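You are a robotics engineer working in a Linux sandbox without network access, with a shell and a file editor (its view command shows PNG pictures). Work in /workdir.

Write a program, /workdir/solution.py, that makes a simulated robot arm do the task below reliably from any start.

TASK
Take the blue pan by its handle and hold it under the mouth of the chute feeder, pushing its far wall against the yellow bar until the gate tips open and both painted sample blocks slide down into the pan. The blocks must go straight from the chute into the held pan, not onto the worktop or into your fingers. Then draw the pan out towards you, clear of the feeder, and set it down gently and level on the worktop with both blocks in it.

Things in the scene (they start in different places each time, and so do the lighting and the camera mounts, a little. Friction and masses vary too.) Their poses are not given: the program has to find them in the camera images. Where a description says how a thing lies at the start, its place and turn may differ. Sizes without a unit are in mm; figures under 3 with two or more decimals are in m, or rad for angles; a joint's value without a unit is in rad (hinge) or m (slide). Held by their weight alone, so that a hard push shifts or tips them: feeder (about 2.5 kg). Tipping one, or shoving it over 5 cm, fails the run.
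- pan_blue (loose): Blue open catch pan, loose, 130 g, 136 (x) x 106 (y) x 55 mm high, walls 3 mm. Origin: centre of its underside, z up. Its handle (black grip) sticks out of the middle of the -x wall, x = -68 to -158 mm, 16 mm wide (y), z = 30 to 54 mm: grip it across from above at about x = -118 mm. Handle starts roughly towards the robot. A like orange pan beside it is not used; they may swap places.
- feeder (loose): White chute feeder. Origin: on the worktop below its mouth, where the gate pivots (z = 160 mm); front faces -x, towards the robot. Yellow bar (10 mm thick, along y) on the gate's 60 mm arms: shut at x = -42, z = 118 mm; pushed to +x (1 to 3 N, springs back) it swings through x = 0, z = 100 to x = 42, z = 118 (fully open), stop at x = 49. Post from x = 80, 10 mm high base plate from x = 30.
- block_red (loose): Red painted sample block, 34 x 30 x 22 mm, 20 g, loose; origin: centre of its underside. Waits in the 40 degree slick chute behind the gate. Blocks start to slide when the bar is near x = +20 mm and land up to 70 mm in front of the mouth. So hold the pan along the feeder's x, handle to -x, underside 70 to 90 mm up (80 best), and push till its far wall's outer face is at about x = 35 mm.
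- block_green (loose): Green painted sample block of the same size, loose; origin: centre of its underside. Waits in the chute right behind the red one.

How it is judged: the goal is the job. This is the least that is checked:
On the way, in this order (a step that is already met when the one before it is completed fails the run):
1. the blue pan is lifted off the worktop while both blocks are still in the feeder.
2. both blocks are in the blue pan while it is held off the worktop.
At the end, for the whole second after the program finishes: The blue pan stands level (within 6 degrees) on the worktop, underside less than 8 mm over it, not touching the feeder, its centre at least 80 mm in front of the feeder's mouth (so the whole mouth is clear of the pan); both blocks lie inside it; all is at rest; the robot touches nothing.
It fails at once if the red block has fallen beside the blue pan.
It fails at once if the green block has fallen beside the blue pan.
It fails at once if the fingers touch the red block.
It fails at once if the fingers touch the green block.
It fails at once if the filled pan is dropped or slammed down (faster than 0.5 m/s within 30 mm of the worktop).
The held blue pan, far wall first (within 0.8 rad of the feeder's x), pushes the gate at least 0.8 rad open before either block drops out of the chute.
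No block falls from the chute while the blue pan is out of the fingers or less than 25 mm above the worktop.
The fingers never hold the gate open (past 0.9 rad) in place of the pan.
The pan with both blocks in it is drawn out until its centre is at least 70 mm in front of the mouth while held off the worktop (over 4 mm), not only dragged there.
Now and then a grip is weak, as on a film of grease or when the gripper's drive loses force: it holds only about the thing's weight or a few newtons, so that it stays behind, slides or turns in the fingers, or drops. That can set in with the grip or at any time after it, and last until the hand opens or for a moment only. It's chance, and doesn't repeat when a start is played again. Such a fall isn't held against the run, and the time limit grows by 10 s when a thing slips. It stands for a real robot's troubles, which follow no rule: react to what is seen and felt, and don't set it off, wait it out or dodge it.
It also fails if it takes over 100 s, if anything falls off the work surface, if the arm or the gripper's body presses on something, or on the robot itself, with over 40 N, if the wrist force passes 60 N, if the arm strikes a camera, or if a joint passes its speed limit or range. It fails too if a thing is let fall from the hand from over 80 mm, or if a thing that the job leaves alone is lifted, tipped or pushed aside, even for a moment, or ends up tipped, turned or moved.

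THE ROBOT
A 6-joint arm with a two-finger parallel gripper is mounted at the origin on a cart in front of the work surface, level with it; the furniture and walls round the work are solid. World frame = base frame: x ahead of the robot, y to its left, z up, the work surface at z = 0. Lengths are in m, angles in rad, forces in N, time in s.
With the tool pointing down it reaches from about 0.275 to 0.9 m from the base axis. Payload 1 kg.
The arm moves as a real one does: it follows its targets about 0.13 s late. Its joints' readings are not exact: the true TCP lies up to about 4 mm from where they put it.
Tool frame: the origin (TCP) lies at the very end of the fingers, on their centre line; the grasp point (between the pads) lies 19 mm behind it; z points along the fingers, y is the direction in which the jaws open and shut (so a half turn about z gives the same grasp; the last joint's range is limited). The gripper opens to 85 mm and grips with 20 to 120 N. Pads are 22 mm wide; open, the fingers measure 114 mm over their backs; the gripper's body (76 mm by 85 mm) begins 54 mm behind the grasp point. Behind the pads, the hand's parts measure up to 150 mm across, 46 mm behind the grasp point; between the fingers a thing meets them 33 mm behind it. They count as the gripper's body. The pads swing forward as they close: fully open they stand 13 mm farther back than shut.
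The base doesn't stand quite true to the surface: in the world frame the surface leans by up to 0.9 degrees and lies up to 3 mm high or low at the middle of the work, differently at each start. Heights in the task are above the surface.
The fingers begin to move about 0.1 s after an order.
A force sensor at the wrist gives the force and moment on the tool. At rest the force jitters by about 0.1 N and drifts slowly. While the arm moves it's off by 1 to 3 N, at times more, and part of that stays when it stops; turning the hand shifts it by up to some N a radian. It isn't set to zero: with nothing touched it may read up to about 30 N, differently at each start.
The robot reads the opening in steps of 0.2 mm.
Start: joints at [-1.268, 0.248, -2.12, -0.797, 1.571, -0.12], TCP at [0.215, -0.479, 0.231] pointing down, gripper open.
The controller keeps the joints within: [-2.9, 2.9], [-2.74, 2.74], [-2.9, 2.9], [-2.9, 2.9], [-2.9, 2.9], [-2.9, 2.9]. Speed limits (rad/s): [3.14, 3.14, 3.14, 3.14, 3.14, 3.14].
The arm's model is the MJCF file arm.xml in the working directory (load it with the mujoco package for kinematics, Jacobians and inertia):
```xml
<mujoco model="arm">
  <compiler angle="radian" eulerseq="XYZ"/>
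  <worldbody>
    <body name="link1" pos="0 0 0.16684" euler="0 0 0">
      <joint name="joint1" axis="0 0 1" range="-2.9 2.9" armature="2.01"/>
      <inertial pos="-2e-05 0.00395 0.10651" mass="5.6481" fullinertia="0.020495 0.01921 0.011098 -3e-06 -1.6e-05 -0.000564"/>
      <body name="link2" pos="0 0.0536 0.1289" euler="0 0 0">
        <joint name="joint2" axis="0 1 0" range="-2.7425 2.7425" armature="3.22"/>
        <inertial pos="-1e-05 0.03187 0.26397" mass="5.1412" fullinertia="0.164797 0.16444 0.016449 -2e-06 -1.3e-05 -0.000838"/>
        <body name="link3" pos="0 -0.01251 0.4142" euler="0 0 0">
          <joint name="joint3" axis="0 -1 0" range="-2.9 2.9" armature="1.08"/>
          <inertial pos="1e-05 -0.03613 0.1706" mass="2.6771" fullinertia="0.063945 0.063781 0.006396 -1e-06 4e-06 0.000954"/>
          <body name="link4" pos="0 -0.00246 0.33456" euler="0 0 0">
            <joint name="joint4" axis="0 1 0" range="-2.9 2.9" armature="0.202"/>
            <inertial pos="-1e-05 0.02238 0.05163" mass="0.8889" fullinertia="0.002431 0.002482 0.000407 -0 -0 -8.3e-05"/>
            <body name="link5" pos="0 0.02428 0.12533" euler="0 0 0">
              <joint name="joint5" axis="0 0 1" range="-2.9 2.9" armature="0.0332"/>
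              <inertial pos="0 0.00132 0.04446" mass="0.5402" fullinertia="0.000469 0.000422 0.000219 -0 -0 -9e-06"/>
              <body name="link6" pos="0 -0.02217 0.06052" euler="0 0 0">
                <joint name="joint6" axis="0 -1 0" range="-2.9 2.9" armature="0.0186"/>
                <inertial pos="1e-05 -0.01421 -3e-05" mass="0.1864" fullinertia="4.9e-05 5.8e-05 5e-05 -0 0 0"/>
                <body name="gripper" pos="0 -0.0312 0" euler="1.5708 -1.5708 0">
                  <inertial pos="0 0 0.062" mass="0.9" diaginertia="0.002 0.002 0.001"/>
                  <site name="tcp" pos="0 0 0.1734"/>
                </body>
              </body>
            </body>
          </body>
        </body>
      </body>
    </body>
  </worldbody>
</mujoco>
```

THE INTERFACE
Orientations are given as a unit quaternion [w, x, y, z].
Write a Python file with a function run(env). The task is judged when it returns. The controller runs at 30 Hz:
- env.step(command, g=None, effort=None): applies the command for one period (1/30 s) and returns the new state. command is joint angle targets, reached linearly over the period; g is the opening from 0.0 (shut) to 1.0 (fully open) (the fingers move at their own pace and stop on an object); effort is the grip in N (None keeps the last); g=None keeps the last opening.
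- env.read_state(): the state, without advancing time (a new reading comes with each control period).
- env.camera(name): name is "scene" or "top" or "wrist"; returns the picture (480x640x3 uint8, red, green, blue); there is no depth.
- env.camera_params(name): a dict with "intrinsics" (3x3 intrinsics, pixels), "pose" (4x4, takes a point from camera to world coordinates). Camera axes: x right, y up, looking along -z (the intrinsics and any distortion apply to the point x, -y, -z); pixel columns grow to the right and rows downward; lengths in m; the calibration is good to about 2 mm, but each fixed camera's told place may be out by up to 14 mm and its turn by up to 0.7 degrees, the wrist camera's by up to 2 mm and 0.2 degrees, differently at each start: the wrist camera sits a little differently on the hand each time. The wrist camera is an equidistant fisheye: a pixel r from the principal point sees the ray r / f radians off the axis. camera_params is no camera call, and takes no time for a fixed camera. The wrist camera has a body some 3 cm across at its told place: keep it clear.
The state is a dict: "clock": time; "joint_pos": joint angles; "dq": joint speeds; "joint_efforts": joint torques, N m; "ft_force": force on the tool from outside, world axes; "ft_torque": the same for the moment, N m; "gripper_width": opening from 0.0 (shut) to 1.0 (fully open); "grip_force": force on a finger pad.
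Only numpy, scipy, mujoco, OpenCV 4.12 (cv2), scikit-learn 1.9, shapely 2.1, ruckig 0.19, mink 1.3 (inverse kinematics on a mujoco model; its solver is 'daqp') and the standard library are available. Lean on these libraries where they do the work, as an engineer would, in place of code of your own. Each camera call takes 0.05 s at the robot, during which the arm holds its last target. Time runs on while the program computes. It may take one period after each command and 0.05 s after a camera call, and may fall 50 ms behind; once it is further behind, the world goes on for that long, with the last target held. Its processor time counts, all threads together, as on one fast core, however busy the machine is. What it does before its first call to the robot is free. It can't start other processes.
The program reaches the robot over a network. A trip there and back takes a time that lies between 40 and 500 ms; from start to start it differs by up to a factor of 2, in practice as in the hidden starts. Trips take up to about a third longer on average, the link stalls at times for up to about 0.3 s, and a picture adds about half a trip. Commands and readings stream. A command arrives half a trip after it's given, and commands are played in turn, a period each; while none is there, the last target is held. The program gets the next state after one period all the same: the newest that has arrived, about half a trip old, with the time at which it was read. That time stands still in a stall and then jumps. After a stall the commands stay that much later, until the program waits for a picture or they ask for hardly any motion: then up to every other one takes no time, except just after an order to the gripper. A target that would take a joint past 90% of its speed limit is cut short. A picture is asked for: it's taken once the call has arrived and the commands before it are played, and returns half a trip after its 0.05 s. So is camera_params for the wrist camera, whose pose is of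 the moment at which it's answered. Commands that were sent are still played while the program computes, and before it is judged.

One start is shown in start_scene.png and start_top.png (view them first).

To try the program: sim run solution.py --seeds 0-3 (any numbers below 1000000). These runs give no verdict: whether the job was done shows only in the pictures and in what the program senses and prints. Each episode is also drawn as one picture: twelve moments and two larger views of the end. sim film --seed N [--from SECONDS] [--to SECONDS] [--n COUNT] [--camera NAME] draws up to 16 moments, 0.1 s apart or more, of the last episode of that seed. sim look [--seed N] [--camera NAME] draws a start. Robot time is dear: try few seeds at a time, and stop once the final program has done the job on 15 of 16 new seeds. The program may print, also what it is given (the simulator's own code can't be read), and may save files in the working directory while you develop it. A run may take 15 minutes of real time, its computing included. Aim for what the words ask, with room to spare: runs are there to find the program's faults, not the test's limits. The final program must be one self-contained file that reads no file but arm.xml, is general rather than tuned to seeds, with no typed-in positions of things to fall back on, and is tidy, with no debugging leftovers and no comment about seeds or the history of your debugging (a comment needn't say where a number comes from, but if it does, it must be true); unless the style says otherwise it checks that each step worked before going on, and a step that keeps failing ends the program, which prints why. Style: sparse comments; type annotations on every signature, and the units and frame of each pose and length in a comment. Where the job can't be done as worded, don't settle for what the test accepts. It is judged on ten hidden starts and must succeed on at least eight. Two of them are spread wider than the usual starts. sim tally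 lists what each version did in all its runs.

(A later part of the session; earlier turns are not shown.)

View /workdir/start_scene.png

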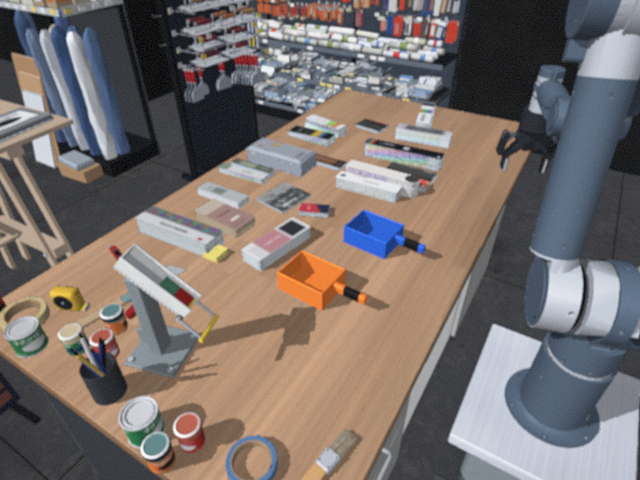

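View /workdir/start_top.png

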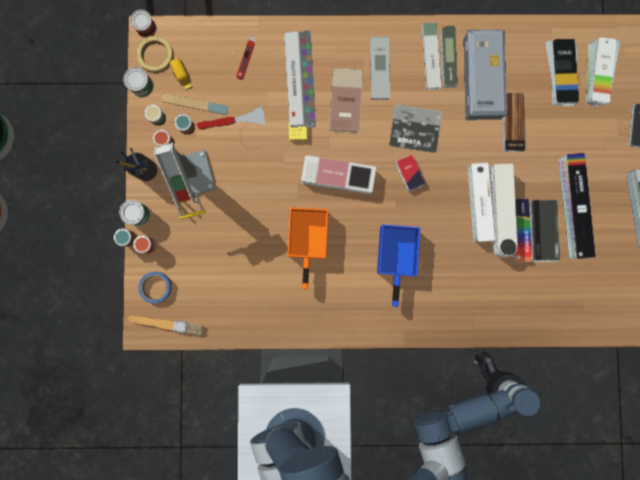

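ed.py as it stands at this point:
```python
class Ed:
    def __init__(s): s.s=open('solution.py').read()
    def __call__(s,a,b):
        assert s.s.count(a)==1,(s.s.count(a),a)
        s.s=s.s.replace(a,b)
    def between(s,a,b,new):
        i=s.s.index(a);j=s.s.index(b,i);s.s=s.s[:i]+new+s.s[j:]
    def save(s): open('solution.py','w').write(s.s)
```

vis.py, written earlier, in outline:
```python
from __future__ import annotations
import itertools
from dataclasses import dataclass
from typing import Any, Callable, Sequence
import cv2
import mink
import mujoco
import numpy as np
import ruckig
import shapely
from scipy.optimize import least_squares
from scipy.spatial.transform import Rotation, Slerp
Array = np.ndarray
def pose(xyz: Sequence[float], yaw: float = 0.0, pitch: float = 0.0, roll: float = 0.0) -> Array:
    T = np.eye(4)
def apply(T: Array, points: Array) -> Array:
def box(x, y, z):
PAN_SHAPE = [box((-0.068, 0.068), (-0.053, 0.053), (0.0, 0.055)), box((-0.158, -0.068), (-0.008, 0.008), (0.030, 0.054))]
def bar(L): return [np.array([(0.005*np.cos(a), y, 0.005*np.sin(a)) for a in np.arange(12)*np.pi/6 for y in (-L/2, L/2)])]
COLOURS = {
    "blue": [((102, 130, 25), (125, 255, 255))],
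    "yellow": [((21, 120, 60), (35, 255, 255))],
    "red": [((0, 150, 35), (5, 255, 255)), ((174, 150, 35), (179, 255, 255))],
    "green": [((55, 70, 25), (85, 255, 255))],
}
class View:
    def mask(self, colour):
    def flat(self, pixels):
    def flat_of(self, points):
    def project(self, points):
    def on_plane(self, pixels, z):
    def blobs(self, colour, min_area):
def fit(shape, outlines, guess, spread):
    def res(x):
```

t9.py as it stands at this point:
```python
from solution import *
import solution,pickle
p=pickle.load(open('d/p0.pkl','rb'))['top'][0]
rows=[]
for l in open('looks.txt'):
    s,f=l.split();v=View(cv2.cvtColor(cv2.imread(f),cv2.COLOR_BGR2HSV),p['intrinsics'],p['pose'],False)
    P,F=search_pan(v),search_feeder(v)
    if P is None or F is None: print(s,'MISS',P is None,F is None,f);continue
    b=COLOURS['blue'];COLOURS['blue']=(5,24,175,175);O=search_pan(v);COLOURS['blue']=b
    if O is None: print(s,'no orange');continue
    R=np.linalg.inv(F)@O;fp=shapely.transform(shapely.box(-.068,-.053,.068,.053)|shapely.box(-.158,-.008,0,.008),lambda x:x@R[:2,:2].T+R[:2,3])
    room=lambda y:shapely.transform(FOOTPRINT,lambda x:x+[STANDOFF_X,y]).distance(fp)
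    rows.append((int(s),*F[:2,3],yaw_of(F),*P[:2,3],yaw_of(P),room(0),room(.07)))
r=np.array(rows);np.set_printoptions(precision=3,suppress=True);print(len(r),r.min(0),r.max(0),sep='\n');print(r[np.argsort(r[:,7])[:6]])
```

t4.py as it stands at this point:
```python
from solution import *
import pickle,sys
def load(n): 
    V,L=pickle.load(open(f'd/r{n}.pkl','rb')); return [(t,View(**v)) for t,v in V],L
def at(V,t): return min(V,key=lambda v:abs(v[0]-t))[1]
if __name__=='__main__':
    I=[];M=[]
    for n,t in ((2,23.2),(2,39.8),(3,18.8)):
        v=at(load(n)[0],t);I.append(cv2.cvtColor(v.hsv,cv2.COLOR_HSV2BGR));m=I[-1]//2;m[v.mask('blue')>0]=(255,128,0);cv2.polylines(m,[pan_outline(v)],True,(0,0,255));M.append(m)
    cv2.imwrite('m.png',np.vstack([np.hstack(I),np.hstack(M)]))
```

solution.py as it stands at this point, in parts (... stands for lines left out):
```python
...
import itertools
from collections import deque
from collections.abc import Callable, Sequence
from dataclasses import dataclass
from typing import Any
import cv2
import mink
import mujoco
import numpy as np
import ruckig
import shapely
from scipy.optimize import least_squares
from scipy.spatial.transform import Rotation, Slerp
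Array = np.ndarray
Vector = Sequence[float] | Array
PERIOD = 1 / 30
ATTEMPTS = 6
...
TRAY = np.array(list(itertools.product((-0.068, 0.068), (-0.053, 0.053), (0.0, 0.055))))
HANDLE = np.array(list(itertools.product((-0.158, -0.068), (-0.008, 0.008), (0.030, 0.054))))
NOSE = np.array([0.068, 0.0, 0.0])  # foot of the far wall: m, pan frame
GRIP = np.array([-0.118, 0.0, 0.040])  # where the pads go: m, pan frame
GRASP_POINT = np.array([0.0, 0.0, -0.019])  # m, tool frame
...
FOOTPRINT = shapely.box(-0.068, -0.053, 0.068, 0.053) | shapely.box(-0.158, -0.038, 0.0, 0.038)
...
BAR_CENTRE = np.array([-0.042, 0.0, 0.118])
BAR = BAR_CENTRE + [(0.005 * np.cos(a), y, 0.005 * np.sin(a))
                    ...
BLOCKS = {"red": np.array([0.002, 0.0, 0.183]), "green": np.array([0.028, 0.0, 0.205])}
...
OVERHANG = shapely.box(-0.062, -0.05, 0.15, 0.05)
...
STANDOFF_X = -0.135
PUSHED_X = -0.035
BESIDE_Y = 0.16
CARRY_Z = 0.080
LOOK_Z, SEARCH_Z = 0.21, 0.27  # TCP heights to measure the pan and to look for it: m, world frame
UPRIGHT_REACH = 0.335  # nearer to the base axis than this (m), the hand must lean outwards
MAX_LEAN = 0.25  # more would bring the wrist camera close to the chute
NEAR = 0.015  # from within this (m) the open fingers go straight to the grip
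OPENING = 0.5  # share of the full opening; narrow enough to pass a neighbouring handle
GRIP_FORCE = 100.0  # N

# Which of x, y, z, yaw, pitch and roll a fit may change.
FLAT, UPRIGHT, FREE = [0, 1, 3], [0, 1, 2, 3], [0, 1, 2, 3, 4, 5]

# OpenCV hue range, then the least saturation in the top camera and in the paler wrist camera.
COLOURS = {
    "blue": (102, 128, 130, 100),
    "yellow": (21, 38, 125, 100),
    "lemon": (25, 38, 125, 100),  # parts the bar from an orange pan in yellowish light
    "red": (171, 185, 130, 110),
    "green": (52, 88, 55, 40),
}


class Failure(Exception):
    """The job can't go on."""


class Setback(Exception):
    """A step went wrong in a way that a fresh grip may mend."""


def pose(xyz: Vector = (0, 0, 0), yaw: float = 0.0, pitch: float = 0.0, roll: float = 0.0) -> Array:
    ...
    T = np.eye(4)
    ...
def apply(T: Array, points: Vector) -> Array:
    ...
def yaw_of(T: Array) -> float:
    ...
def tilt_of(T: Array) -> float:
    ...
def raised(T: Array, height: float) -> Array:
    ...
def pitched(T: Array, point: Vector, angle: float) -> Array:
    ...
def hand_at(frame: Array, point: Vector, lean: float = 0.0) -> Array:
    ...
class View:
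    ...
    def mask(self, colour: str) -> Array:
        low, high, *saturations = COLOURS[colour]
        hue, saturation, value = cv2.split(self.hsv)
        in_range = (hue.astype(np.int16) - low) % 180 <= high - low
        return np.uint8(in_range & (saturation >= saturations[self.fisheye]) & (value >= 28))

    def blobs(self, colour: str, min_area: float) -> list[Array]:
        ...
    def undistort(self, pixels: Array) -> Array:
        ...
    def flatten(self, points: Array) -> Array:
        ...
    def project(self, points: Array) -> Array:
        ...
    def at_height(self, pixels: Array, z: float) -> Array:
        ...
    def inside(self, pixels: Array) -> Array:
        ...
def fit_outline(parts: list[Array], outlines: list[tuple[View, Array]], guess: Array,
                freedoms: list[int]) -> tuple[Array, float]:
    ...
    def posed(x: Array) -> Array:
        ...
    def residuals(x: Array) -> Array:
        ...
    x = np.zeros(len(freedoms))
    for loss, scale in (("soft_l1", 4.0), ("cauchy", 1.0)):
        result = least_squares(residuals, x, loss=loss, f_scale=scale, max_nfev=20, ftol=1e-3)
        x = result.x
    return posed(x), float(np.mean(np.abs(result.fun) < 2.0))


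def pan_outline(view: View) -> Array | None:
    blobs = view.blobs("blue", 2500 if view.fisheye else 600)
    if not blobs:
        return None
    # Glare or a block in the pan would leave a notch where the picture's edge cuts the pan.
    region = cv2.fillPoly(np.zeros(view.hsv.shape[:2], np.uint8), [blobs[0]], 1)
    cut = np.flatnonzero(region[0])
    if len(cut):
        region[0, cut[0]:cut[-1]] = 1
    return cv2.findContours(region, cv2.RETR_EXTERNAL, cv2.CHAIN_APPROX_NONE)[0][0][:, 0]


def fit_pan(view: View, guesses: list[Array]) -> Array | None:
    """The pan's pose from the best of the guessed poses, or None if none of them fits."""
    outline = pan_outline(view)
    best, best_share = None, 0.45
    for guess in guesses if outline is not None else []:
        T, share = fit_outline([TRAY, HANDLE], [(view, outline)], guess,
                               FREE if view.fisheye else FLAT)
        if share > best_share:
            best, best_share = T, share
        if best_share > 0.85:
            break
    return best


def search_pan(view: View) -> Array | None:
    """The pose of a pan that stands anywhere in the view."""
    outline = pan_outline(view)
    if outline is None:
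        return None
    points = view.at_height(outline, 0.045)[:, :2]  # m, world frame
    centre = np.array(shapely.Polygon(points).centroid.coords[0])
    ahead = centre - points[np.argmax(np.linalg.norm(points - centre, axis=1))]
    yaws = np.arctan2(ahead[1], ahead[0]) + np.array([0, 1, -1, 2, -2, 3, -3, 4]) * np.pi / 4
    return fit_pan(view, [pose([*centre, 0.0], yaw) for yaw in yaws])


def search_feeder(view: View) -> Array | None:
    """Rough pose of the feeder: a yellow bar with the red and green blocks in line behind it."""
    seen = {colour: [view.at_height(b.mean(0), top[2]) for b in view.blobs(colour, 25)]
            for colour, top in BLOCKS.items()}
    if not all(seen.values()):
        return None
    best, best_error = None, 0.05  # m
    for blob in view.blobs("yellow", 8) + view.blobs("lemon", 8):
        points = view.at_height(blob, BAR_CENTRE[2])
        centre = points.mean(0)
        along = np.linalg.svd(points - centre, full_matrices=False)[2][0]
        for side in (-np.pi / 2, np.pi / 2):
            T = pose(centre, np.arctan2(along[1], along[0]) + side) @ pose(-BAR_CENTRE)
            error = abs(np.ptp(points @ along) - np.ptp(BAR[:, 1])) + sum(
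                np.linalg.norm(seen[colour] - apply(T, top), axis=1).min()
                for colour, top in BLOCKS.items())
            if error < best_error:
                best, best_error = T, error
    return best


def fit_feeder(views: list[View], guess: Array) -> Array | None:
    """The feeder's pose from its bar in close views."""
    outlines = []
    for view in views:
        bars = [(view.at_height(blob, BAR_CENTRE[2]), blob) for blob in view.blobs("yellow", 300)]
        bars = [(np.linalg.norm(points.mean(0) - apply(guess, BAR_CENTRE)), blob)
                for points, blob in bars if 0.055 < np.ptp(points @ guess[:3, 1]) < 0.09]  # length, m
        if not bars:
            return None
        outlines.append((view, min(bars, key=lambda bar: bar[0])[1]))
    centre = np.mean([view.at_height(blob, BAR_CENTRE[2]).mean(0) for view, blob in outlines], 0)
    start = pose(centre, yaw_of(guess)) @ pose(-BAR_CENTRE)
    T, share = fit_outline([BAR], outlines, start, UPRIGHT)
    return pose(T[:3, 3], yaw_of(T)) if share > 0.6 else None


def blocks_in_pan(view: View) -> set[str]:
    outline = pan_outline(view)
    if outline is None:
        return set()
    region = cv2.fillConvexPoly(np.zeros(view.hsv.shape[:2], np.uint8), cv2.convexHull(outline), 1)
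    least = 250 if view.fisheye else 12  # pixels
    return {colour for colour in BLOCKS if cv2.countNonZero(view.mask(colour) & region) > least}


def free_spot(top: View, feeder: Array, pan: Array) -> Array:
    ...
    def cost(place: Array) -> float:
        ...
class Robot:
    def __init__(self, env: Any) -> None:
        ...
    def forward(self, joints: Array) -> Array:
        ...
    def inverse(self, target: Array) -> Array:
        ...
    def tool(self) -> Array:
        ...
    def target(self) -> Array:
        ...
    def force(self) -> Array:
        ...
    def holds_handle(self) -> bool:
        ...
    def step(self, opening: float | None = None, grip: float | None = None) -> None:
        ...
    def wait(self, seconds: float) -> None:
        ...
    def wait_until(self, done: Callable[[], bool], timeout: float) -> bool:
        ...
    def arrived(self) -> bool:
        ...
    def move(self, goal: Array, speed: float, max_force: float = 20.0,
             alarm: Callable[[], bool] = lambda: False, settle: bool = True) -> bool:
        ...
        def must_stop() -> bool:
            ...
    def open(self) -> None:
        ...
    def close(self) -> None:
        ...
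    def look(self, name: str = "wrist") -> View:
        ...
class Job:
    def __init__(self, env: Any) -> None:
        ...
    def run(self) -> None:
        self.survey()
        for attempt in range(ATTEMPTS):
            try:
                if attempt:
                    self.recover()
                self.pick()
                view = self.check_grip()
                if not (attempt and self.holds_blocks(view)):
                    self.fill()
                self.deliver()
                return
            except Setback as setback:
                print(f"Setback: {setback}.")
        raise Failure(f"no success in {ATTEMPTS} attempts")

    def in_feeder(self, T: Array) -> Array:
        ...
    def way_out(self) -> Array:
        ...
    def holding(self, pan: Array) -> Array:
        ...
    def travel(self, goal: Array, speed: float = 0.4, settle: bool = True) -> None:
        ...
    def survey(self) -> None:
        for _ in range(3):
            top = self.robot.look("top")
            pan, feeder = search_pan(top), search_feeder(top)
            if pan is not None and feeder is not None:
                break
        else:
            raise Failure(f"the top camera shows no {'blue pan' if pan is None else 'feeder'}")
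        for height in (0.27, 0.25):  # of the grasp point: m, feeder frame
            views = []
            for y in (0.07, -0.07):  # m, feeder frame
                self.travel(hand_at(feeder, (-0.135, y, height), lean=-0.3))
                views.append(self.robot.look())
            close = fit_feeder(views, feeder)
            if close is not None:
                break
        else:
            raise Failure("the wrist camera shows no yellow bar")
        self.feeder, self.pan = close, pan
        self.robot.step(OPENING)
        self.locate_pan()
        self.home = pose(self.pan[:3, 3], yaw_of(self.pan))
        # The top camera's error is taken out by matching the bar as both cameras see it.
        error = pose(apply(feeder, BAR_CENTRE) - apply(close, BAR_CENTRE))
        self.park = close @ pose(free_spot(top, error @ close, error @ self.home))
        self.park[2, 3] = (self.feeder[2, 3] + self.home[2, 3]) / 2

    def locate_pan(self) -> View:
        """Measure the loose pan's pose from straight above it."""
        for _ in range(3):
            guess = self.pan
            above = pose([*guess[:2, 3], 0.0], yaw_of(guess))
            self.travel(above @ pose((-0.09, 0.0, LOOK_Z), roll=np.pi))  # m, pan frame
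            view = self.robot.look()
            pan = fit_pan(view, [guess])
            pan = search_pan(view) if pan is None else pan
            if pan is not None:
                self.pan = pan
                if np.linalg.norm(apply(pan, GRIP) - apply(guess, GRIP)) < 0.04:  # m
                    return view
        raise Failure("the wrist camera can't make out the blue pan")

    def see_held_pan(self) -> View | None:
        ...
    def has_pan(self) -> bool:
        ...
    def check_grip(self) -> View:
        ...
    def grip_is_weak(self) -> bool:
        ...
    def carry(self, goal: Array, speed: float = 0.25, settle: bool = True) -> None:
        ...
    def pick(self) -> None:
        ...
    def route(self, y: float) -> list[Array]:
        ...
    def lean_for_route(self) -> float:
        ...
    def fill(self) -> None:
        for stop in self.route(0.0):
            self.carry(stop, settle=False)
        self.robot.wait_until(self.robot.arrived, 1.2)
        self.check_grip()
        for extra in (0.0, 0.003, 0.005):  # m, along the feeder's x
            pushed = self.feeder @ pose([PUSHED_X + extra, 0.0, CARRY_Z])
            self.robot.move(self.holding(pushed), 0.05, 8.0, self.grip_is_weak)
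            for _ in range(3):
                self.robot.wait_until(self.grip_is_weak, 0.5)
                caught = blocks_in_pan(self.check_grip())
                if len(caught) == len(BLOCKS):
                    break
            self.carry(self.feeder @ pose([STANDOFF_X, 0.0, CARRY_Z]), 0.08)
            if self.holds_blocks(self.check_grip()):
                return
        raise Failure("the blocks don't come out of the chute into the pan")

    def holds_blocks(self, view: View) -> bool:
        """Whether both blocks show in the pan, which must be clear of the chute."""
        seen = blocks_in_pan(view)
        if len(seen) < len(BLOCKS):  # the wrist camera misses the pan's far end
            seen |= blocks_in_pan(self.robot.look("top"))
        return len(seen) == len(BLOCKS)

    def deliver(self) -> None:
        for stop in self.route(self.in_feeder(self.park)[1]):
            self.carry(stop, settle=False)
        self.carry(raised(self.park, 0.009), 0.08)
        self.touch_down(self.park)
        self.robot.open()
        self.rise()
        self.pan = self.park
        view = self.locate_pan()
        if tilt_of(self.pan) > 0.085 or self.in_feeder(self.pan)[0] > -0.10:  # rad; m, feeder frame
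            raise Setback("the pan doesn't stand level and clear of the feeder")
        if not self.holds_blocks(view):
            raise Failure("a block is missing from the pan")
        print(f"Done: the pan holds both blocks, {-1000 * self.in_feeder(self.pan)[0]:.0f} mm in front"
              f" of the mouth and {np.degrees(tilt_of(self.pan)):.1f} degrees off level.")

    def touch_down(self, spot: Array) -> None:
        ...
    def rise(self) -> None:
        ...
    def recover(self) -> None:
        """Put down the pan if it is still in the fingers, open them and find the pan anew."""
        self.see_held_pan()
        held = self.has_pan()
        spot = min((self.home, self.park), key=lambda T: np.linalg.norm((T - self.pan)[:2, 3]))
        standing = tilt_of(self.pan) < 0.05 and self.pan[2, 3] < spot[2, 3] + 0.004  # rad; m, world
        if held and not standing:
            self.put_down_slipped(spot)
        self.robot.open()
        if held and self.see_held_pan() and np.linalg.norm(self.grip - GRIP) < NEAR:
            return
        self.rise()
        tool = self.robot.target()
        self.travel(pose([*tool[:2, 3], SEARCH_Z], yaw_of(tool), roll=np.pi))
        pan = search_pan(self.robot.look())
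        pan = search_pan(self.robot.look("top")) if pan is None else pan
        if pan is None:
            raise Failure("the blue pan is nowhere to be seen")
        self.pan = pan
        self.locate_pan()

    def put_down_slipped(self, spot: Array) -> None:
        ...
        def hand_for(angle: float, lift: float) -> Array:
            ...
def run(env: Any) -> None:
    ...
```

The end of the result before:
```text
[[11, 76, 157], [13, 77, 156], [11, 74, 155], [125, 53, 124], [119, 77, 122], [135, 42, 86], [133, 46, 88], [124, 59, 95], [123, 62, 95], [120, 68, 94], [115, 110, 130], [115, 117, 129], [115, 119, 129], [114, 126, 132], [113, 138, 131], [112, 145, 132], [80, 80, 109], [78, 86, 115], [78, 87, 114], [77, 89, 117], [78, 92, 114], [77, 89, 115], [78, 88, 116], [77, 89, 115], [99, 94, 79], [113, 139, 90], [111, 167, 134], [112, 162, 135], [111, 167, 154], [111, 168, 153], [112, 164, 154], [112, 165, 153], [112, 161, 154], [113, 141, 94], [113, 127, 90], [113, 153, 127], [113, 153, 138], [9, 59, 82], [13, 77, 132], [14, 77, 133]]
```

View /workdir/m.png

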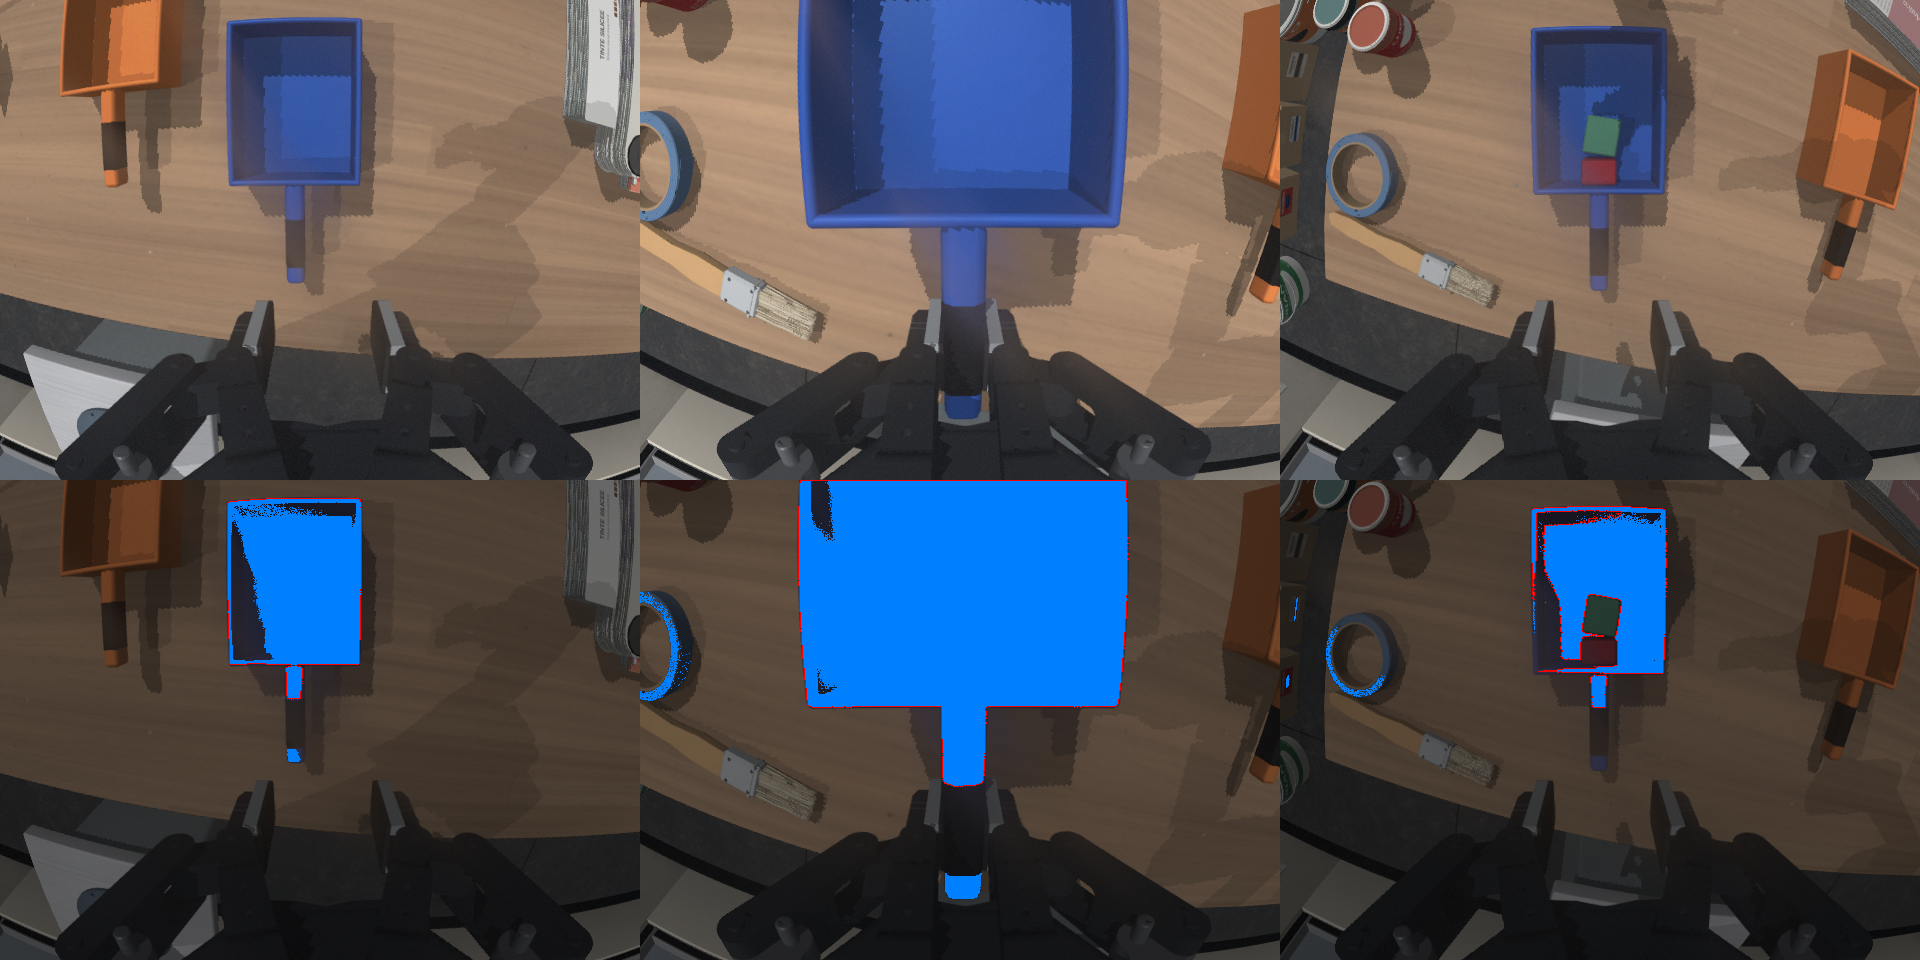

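```bash
cd /workdir; cp solution.py old.py; python - <<'E'
from ed import Ed
r=Ed()
r.between("# OpenCV hue range","\n\nclass Failure",'''# OpenCV hue range, then the least saturation in the top camera and in the paler wrist camera.
# The hazy shades hold where a smudge on the lens mixes in the colours round a thing.
COLOURS = {
    "blue": (102, 128, 130, 100),
    "hazy blue": (104, 145, 70, 35),
    "yellow": (21, 38, 125, 100),
    "lemon": (25, 38, 125, 100),  # parts the bar from an orange pan in yellowish light
    "hazy yellow": (18, 38, 135, 85),
    "red": (155, 185, 110, 85),
    "green": (52, 92, 45, 35),
}
BLUES, YELLOWS = ("blue", "hazy blue"), ("yellow", "lemon", "hazy yellow")
''')
r('''        return np.uint8(in_range & (saturation >= saturations[self.fisheye]) & (value >= 28))
''','''        coloured = saturation * (value / 255) >= 11  # the hue of near-black is noise
        return np.uint8(in_range & coloured & (saturation >= saturations[self.fisheye]))
''')
r('''def pan_outline(view: View) -> Array | None:
    blobs = view.blobs("blue",''','''def pan_outline(view: View, shade: str = "blue") -> Array | None:
    blobs = view.blobs(shade,''')
r.between("    outline = pan_outline(view)\n    best, best_share","def search_pan",'''    outlines = [pan_outline(view, shade) for shade in BLUES]
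    best, best_share = None, 0.45
    for guess, outline in itertools.product(guesses, outlines):
        if outline is None:
            continue
        T, share = fit_outline([TRAY, HANDLE], [(view, outline)], guess,
                               FREE if view.fisheye else FLAT)
        if share > best_share:
            best, best_share = T, share
        if best_share > 0.85 and outline is outlines[-1]:
            break
    return best


''')
r('''for blob in view.blobs("yellow", 8) + view.blobs("lemon", 8):''','''for blob in (blob for shade in YELLOWS for blob in view.blobs(shade, 8)):''')
r.between("def fit_feeder","def blocks_in_pan",'''def bar_outline(view: View, guess: Array) -> Array | None:
    """The yellow outline near the guessed feeder's bar that has most nearly the bar's shape."""
    best, best_share = None, 0.5
    for blob in (blob for shade in YELLOWS for blob in view.blobs(shade, 300)):
        points = view.at_height(blob, BAR_CENTRE[2])  # m, world frame
        near = np.linalg.norm(points.mean(0) - apply(guess, BAR_CENTRE)) < 0.06
        if near and 0.06 < np.ptp(points @ guess[:3, 1]) < 0.085:
            start = pose(points.mean(0), yaw_of(guess)) @ pose(-BAR_CENTRE)
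            _, share = fit_outline([BAR], [(view, blob)], start, FLAT)
            if share > best_share:
                best, best_share = blob, share
    return best


def fit_feeder(outlines: list[tuple[View, Array]], guess: Array) -> Array | None:
    """The feeder's pose from its bar's outlines in close views."""
    centre = np.mean([view.at_height(blob, BAR_CENTRE[2]).mean(0) for view, blob in outlines], 0)
    start = pose(centre, yaw_of(guess)) @ pose(-BAR_CENTRE)
    T, share = fit_outline([BAR], outlines, start, UPRIGHT)
    return pose(T[:3, 3], yaw_of(T)) if share > 0.6 else None


''')
r.between("        for height in (0.27","        self.feeder, self.pan = close",'''        close = self.measure_feeder(feeder)
''')
r('''    def locate_pan(self)''','''    def measure_feeder(self, guess: Array) -> Array:
        """The feeder's pose from at least two close views of its bar."""
        outlines = []
        # Places of the grasp point (m, feeder frame); each puts the bar elsewhere in the picture.
        for x, y in ((-0.135, 0.07), (-0.135, -0.07), (-0.19, -0.12), (-0.19, 0.0), (-0.19, 0.12)):
            self.travel(hand_at(guess, (x, y, 0.27), lean=-0.3))
            view = self.robot.look()
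            outline = bar_outline(view, guess)
            if outline is not None:
                outlines.append((view, outline))
                feeder = fit_feeder(outlines, guess) if len(outlines) > 1 else None
                if feeder is not None:
                    return feeder
        raise Failure("the wrist camera can't make out the yellow bar")

    def locate_pan(self)''')
r('''        for _ in range(3):
            guess = self.pan
''','''        for y in (0.0, 0.05, -0.05):  # m, pan frame; a retry moves the pan in the picture
            guess = self.pan
''')
r("pose((-0.09, 0.0, LOOK_Z), roll=np.pi))  # m, pan frame","pose((-0.09, y, LOOK_Z), roll=np.pi))")
r('''        raise Failure("the blocks don't come out of the chute into the pan")''','''        self.set_down()
        raise Failure("the blocks aren't seen in the pan after three pushes")''')
r("    def deliver(self) -> None:\n","    def set_down(self) -> None:\n")
r('''        self.rise()
        self.pan = self.park
        view =''','''        self.rise()
        self.pan = self.park

    def inspect(self) -> None:
        view =''')
r("                self.deliver()\n","                self.set_down()\n                self.inspect()\n")
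r.save()
E
cat > t11.py <<'E'
import solution as N, old as O
from solution import *
import pickle,sys,time
from vis import show
rng=np.random.default_rng(1)
def smudge(v,a,c,s=110):
    im=cv2.cvtColor(v['hsv'],cv2.COLOR_HSV2RGB).astype(np.float32);yy,xx=np.mgrid[:480,:640]
    w=a*np.exp(-(((xx-c[0])**2+(yy-c[1])**2)/(2*s*s))**1.5)[...,None]
    b=cv2.resize(cv2.GaussianBlur(cv2.resize(im,(160,120),interpolation=cv2.INTER_AREA),(0,0),11),(640,480))
    return {**v,'hsv':cv2.cvtColor(np.uint8(im*(1-w)+b*w),cv2.COLOR_RGB2HSV)}
def nf(vs,g):
    o=[(v,N.bar_outline(v,g)) for v in vs]
    return None if any(x[1] is None for x in o) else N.fit_feeder(o,g)
def err(T,R,p): return (99,99) if T is None else (round(1000*np.linalg.norm(apply(T,p)-apply(R,p)),1),round(np.degrees(Rotation.from_matrix(T[:3,:3].T@R[:3,:3]).magnitude()),1))
for a in (0,.4,.55):
  res={}
  for n in (0,1,2,3,4,5,6,7,8,9,10,16,18):
    V,_=pickle.load(open(f'd/r{n}.pkl','rb'));D=[v for t,v in V]
    g=O.search_feeder(O.View(**D[0]));P=O.search_pan(O.View(**D[0]));F=O.fit_feeder([O.View(**d) for d in D[1:3]],g)
    L=N.fit_pan(N.View(**D[3]),[P]);held=[d for d in D[4:] if d['fisheye'] and .22<d['camera'][2,3]<.26][0]
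    tool=held['camera']@np.linalg.inv(np.array([[ 0.0011,0.9462,0.3236,0.0834],[1,-0.0009,-0.0007,-0.001],[-0.0003,0.3236,-0.9462,-0.1434],[0,0,0,1]]));hg=tool@np.linalg.inv(hand_at(np.eye(4),GRIP));H=O.fit_pan(O.View(**held),[hg])
    c=rng.uniform((220,60),(420,220));ct=O.View(**D[0]).project(apply(g,(0,0,.15)));cp=O.View(**D[0]).project(P[:3,3])
    for name,M in (('old',O),('new',N)):
        S=lambda d,c=c:M.View(**smudge(d,a,c))
        add=lambda k,e:res.setdefault((k,name),[]).append(e)
        add('topF',err(M.search_feeder(S(D[0],ct)),g,BAR_CENTRE));add('topP',err(M.search_pan(S(D[0],cp)),P,GRIP))
        add('bar',err((O.fit_feeder if M is O else nf)([S(d) for d in D[1:3]],g),F,BAR_CENTRE))
        add('look',err(M.fit_pan(S(D[3]),[P]),L,GRIP));add('held',err(M.fit_pan(S(held),[hg]),H,GRIP))
        add('empty/full',(len(M.blocks_in_pan(S(held))),2-len(M.blocks_in_pan(S(D[-1]))) if n!=2 else 0))
  print('a',a)
  for k in sorted(res): e=np.array(res[k]);ok=e[:,0]<99;print('  ',k,'miss',(~ok).sum(),'max',e[ok].max(0,initial=0),'mean',e[ok].mean(0).round(1))
V,_=pickle.load(open('d/r18.pkl','rb'))
for t,v in V[3:]:
    if v['camera'][2,3]>.3: t=time.time();print(show(search_pan(View(**v))),blocks_in_pan(View(**v)),time.time()-t)
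E
python t11.py 2>&1 | grep -v Warn; python t9.py | head -4
```

```text
  for k in sorted(res): e=np.array(res[k]);ok=e[:,0]<99;print('  ',k,'miss',(~ok).sum(),'max',e[ok].max(0,initial=0),'mean',e[ok].mean(0).round(1))
  ret = um.true_divide(
a 0
   ('bar', 'new') miss 0 max [2.1 0.7] mean [1.  0.2]
   ('bar', 'old') miss 0 max [0.1 0. ] mean [0. 0.]
   ('empty/full', 'new') miss 0 max [0 0] mean [0. 0.]
   ('empty/full', 'old') miss 0 max [0 0] mean [0. 0.]
   ('held', 'new') miss 0 max [0.5 1.1] mean [0.3 0.5]
   ('held', 'old') miss 0 max [0.1 0.2] mean [0. 0.]
   ('look', 'new') miss 0 max [7.8 9.7] mean [0.8 0.8]
   ('look', 'old') miss 0 max [7.8 9.7] mean [0.8 0.8]
   ('topF', 'new') miss 0 max [0. 0.] mean [0. 0.]
   ('topF', 'old') miss 0 max [0. 0.] mean [0. 0.]
   ('topP', 'new') miss 0 max [0.8 0.1] mean [0.2 0. ]
   ('topP', 'old') miss 0 max [0.1 0. ] mean [0. 0.]
a 0.4
   ('bar', 'new') miss 0 max [1.5 0.5] mean [0.8 0.1]
   ('bar', 'old') miss 1 max [1.4 0.7] mean [0.8 0.2]
   ('empty/full', 'new') miss 0 max [0 1] mean [0.  0.2]
   ('empty/full', 'old') miss 0 max [0 1] mean [0.  0.6]
   ('held', 'new') miss 0 max [0.5 1. ] mean [0.3 0.5]
   ('held', 'old') miss 0 max [0.5 1.5] mean [0.2 0.3]
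   ('look', 'new') miss 0 max [3.9 8.2] mean [2.2 1.4]
   ('look', 'old') miss 0 max [3.6 7.1] mean [2.  1.4]
   ('topF', 'new') miss 12 max [1.2 0.1] mean [1.2 0.1]
   ('topF', 'old') miss 12 max [0.5 0.4] mean [0.5 0.4]
   ('topP', 'new') miss 13 max [0. 0.] mean [nan nan]
   ('topP', 'old') miss 12 max [59.  15.1] mean [59.  15.1]
a 0.55
   ('bar', 'new') miss 0 max [1.1 0.5] mean [0.6 0.1]
   ('bar', 'old') miss 3 max [4.8 0.6] mean [2.2 0.2]
   ('empty/full', 'new') miss 0 max [0 1] mean [0.  0.7]
   ('empty/full', 'old') miss 0 max [0 2] mean [0.  1.3]
   ('held', 'new') miss 0 max [0.5 1. ] mean [0.3 0.5]
   ('held', 'old') miss 0 max [4.4 3.4] mean [0.5 0.7]
   ('look', 'new') miss 0 max [4.3 8.5] mean [2.1 1.3]
   ('look', 'old') miss 3 max [78.  24.3] mean [16.7  5.1]
   ('topF', 'new') miss 13 max [0 0] mean [nan nan]
   ('topF', 'old') miss 13 max [0 0] mean [nan nan]
   ('topP', 'new') miss 13 max [0 0] mean [nan nan]
   ('topP', 'old') miss 13 max [0 0] mean [nan nan]
(array([ 515.6, -237.1,    5.2]), array([6.69, 0.75, 0.87])) set() 0.12802481651306152
(array([513.1, 199.3,   4.5]), array([15.23,  0.52, -0.35])) {'red', 'green'} 0.13139963150024414
(array([512.7, 199.3,   4.5]), array([15.25,  1.04, -0.3 ])) {'red', 'green'} 0.13065195083618164
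(array([512.7, 199.3,   4.4]), array([15.26,  1.08, -0.29])) {'red', 'green'} 0.1356678009033203
60
[200.      0.563   0.086   0.002   0.433  -0.401  -0.369   0.006   0.076]
[259.      0.76    0.306   0.306   0.644   0.077   3.025   0.497   0.567]
[[221.      0.65    0.156   0.223   0.556  -0.152  -0.173   0.006   0.076]
```

```bash
cd /workdir; python - <<'E'
from t4 import *
from vis import show
p=pickle.load(open('d/p0.pkl','rb'))['top'][0]
I=[]
for l in open('looks.txt'):
    s,f=l.split();im=cv2.imread(f);v=View(cv2.cvtColor(im,cv2.COLOR_BGR2HSV),p['intrinsics'],p['pose'],False)
    P=search_pan(v)
    if abs(yaw_of(P))>.5:
        print(s,show(P));m=im//2;m[v.mask('hazy blue')>0]=(255,128,0);cv2.polylines(m,[pan_outline(v,'hazy blue')],True,(0,0,255));I.append(m)
I=I[:1]+[cv2.cvtColor(load(n)[0][0][1].hsv,cv2.COLOR_HSV2BGR) for n in (0,1,2,3,4,5,6,7,8,9,18)]
cv2.imwrite('m.png',cv2.resize(np.vstack([np.hstack(I[i:i+4]) for i in (0,4,8)]),None,fx=.78,fy=.78,interpolation=cv2.INTER_AREA))
E
```

View /workdir/m.png

```text
220 (array([ 532.2, -117.6,    0. ]), array([173.3,   0. ,   0. ]))
```

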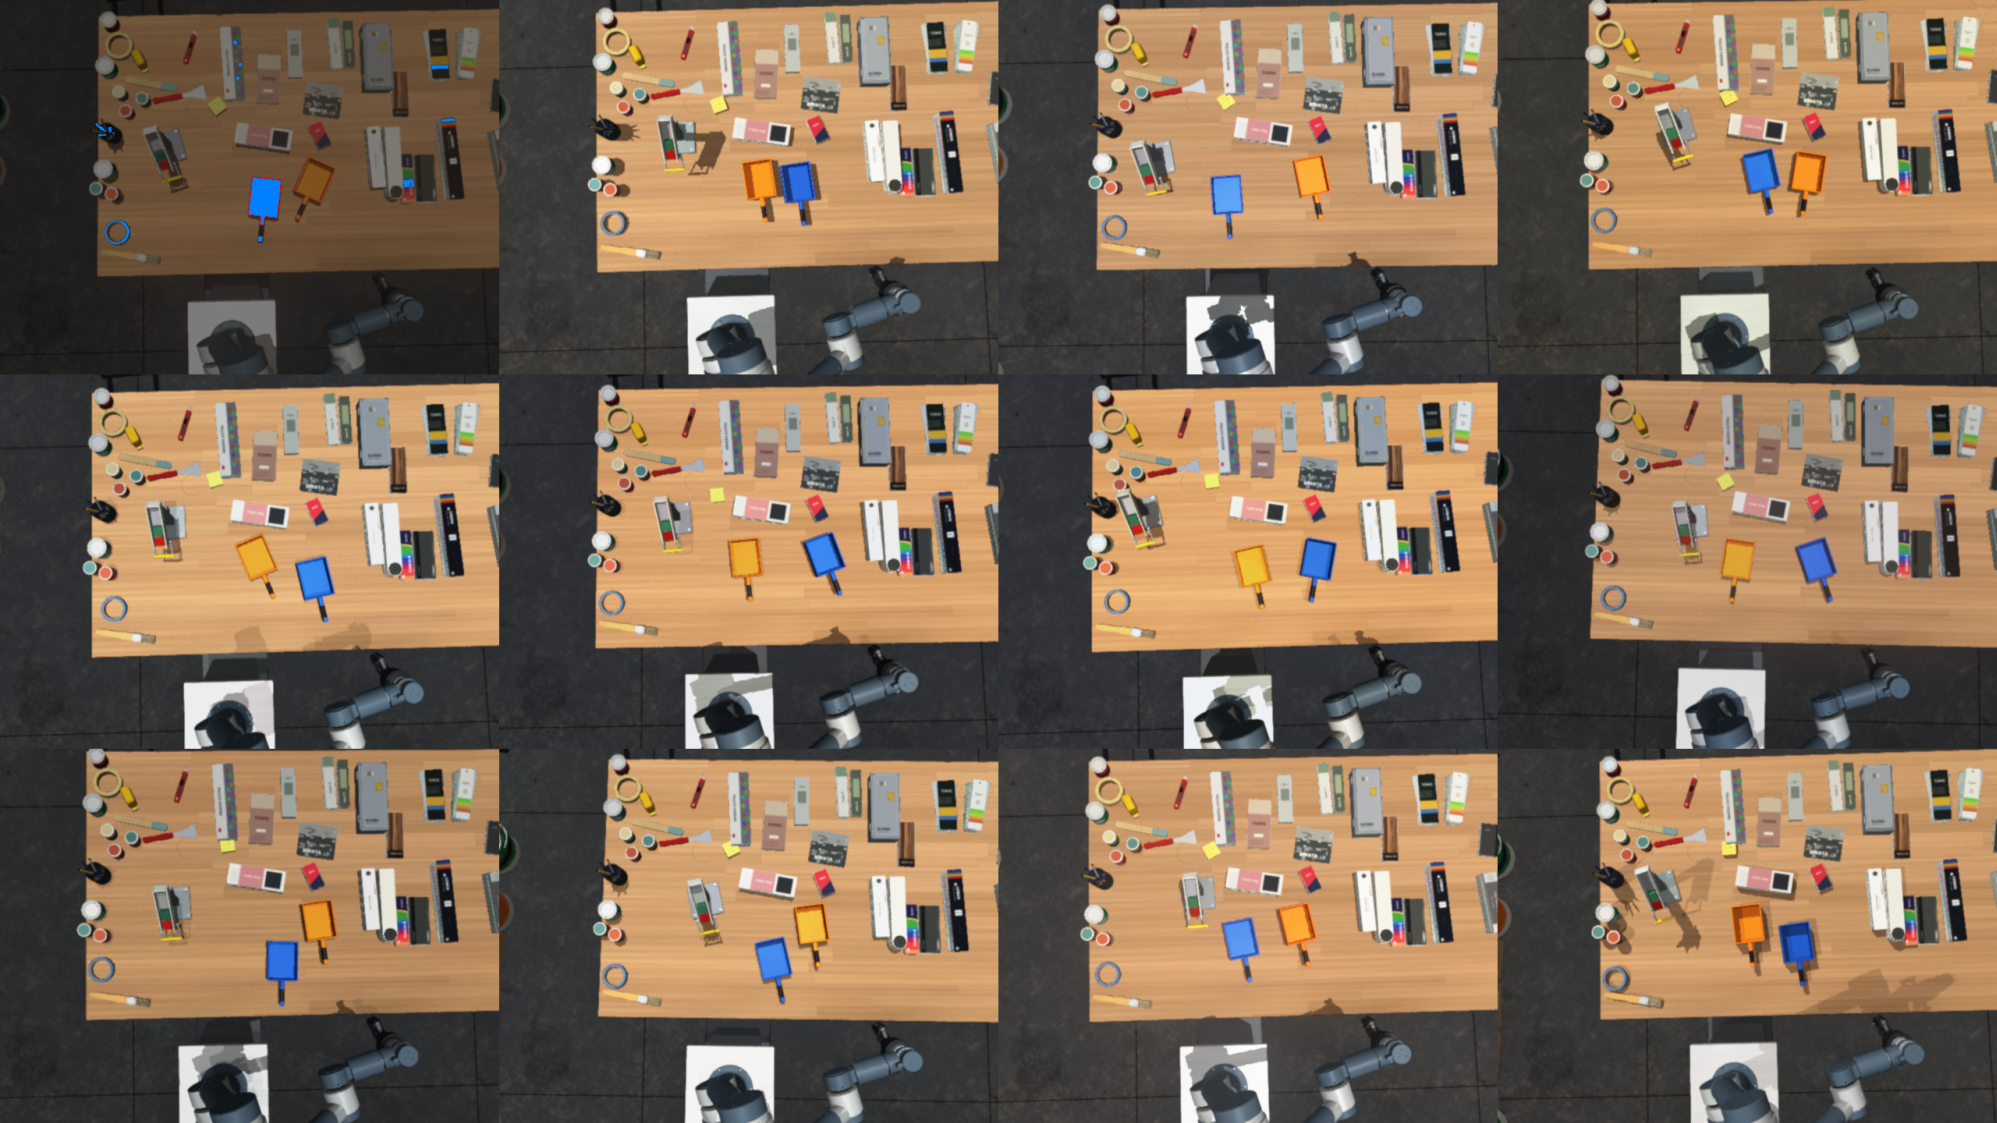

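```bash
cd /workdir; python - <<'E'
from ed import Ed
r=Ed()
r.between("def pan_outline","def search_feeder",'''def pan_outlines(view: View) -> list[Array]:
    """The largest outline in each shade of blue, in pixels."""
    outlines = []
    for shade in BLUES:
        for blob in view.blobs(shade, 2500 if view.fisheye else 600)[:1]:
            # Haze or a block in the pan would leave a notch where the picture's edge cuts the pan.
            region = cv2.fillPoly(np.zeros(view.hsv.shape[:2], np.uint8), [blob], 1)
            cut = np.flatnonzero(region[0])
            if len(cut):
                region[0, cut[0]:cut[-1]] = 1
            found, _ = cv2.findContours(region, cv2.RETR_EXTERNAL, cv2.CHAIN_APPROX_NONE)
            outlines.append(found[0][:, 0])
    return outlines


def fit_pan(view: View, guesses: list[Array]) -> Array | None:
    """The pan's pose from the best of the guessed poses, or None if none of them fits."""
    best, best_share = None, 0.45
    for guess, outline in itertools.product(guesses, pan_outlines(view)):
        T, share = fit_outline([TRAY, HANDLE], [(view, outline)], guess,
                               FREE if view.fisheye else FLAT)
        if share > best_share and T[:3, 0] @ guess[:3, 0] > 0.5:
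            best, best_share = T, share
        if best_share > 0.85:
            break
    return best


def search_pan(view: View) -> Array | None:
    """The pose of a pan that stands anywhere in the view with its handle towards the robot."""
    guesses = []
    for outline in pan_outlines(view):
        x, y = shapely.Polygon(view.at_height(outline, 0.045)).centroid.coords[0]  # m, world frame
        guesses += [pose([x, y, 0.0], np.arctan2(y, x) + turn) for turn in (0.0, 0.6, -0.6, 1.2, -1.2)]
    return fit_pan(view, guesses)


''')
r('BLUES, YELLOWS = ("blue", "hazy blue")','BLUES, YELLOWS = ("hazy blue", "blue")')
r('"green": (52, 92, 45, 35)','"green": (41, 96, 40, 35)')
r('"red": (155, 185,','"red": (150, 186,')
r.between("    outline = pan_outline(view)\n    if outline is None:\n        return set()","    least =",'''    outlines = pan_outlines(view)
    if not outlines:
        return set()
    region = cv2.fillConvexPoly(np.zeros(view.hsv.shape[:2], np.uint8), cv2.convexHull(outlines[-1]), 1)
''')
r.save()
E
sed -i 's/for a in (0,.4,.55)/for a in (0,.3,.45)/' t11.py; python t11.py 2>&1 | grep "new\|^a\|array(\["; cat > t12.py <<'E'
from solution import *
import old,pickle,glob
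p=pickle.load(open('d/p0.pkl','rb'))['top'][0];e=[]
for l in open('looks.txt'):
    s,f=l.split();a=(cv2.cvtColor(cv2.imread(f),cv2.COLOR_BGR2HSV),p['intrinsics'],p['pose'],False)
    v,o=View(*a),old.View(*a)
    e.append([x for A,B in ((search_pan(v),old.search_pan(o)),(search_feeder(v),old.search_feeder(o))) for x in (np.linalg.norm((A-B)[:3,3]),abs(yaw_of(A)-yaw_of(B)))]+[len(blocks_in_pan(v))])
print(np.max(e,0).round(3))
n=0
for f in glob.glob('d/r*.pkl'):
    for t,d in pickle.load(open(f,'rb'))[0][3:]:
        v,o=View(**d),old.View(**d);n+=1
        if blocks_in_pan(v)!=old.blocks_in_pan(o): print(f,t,blocks_in_pan(v),old.blocks_in_pan(o))
        if v.fisheye and v.camera[2,3]>.33:
            A,B=search_pan(v),old.search_pan(o)
            if A is None or B is None or np.linalg.norm(apply(A,GRIP)-apply(B,GRIP))>.003: print(f,t,A is None,B is None,None if A is None or B is None else (apply(A,GRIP)-apply(B,GRIP)).round(4))
print(n)
E
python t12.py
```

```text
a 0
   ('bar', 'new') miss 0 max [2.1 0.7] mean [1.  0.2]
   ('empty/full', 'new') miss 0 max [0 0] mean [0. 0.]
   ('held', 'new') miss 0 max [0.5 1.1] mean [0.3 0.5]
   ('look', 'new') miss 0 max [7.8 9.7] mean [0.7 0.8]
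   ('topF', 'new') miss 0 max [0. 0.] mean [0. 0.]
   ('topP', 'new') miss 1 max [0.8 0.1] mean [0.2 0. ]
a 0.3
   ('bar', 'new') miss 0 max [1.7 0.6] mean [0.9 0.1]
   ('empty/full', 'new') miss 0 max [0 0] mean [0. 0.]
   ('held', 'new') miss 0 max [0.4 1. ] mean [0.3 0.5]
   ('look', 'new') miss 0 max [1.5 0.7] mean [0.6 0.3]
   ('topF', 'new') miss 0 max [1.3 1.2] mean [0.8 0.6]
   ('topP', 'new') miss 3 max [4.3 2.1] mean [0.8 0.3]
a 0.45
   ('bar', 'new') miss 0 max [1.4 0.5] mean [0.8 0.1]
   ('empty/full', 'new') miss 0 max [0 0] mean [0. 0.]
   ('held', 'new') miss 0 max [0.5 1. ] mean [0.3 0.5]
   ('look', 'new') miss 0 max [2.6 1.2] mean [0.8 0.4]
   ('topF', 'new') miss 5 max [1.8 1. ] mean [0.6 0.4]
   ('topP', 'new') miss 4 max [10.5  4.7] mean [3.5 1. ]
(array([ 515.6, -237.1,    5.2]), array([6.69, 0.75, 0.87])) set() 0.10631465911865234
(array([513.1, 199.3,   4.5]), array([15.23,  0.52, -0.35])) {'red', 'green'} 0.06889843940734863
(array([512.7, 199.3,   4.5]), array([15.25,  1.03, -0.3 ])) {'red', 'green'} 0.060842275619506836
(array([512.7, 199.3,   4.4]), array([15.26,  1.08, -0.29])) {'red', 'green'} 0.06370806694030762
[1.600e-02 3.144e+00 1.000e-03 2.200e-02 0.000e+00]
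d/r14.pkl 70.725 False False [-0.0005 -0.0002  0.0037]
d/r2.pkl 12.2833 False False [-0.0001  0.0004  0.0038]
d/r2.pkl 29.8167 False False [-0.0002 -0.      0.0052]
d/r2.pkl 32.3833 False False [ 0.     -0.0001  0.0034]
d/r2.pkl 45.2083 False False [-0.0001 -0.      0.0041]
d/r2.pkl 76.3333 False False [-0.0002  0.0001  0.0036]
d/r15.pkl 11.75 False False [-0.      0.      0.0037]
d/r5.pkl 11.9417 False False [-0.0001 -0.0002  0.0034]
d/r6.pkl 11.15 False False [-0.0001  0.      0.003 ]
d/r6.pkl 42.0333 False False [-0.0001  0.0001  0.0034]
d/r6.pkl 42.8 False False [-0.0001  0.0001  0.0032]
d/r7.pkl 30.1917 False False [-0.0003  0.0001  0.0049]
d/r13.pkl 10.1333 False False [-0.0001  0.      0.0042]
d/r13.pkl 41.9167 False False [-0.      0.0001  0.0036]
d/r18.pkl 10.85 False False [-0.0003 -0.0005  0.0047]
d/r18.pkl 38.2 False True None
d/r18.pkl 39.2083 False True None
d/r18.pkl 40.3333 False True None
d/r1.pkl 12.3917 False False [-0.0002 -0.0003  0.0038]
d/r12.pkl 11.45 False False [-0.0001 -0.0003  0.004 ]
d/r12.pkl 64.1 False False [-0.0001 -0.0002  0.0039]
d/r12.pkl 64.9417 False False [-0.0002 -0.      0.0038]
d/r9.pkl 44.1583 False False [-0.      0.      0.0034]
d/r9.pkl 44.95 False False [0.     0.     0.0031]
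d/r4.pkl 10.1333 False False [-0.0001  0.      0.0042]
d/r0.pkl 42.6917 False False [-0.0002 -0.      0.0033]
d/r3.pkl 50.4667 False False [-0.0006  0.0005  0.0041]
200
```

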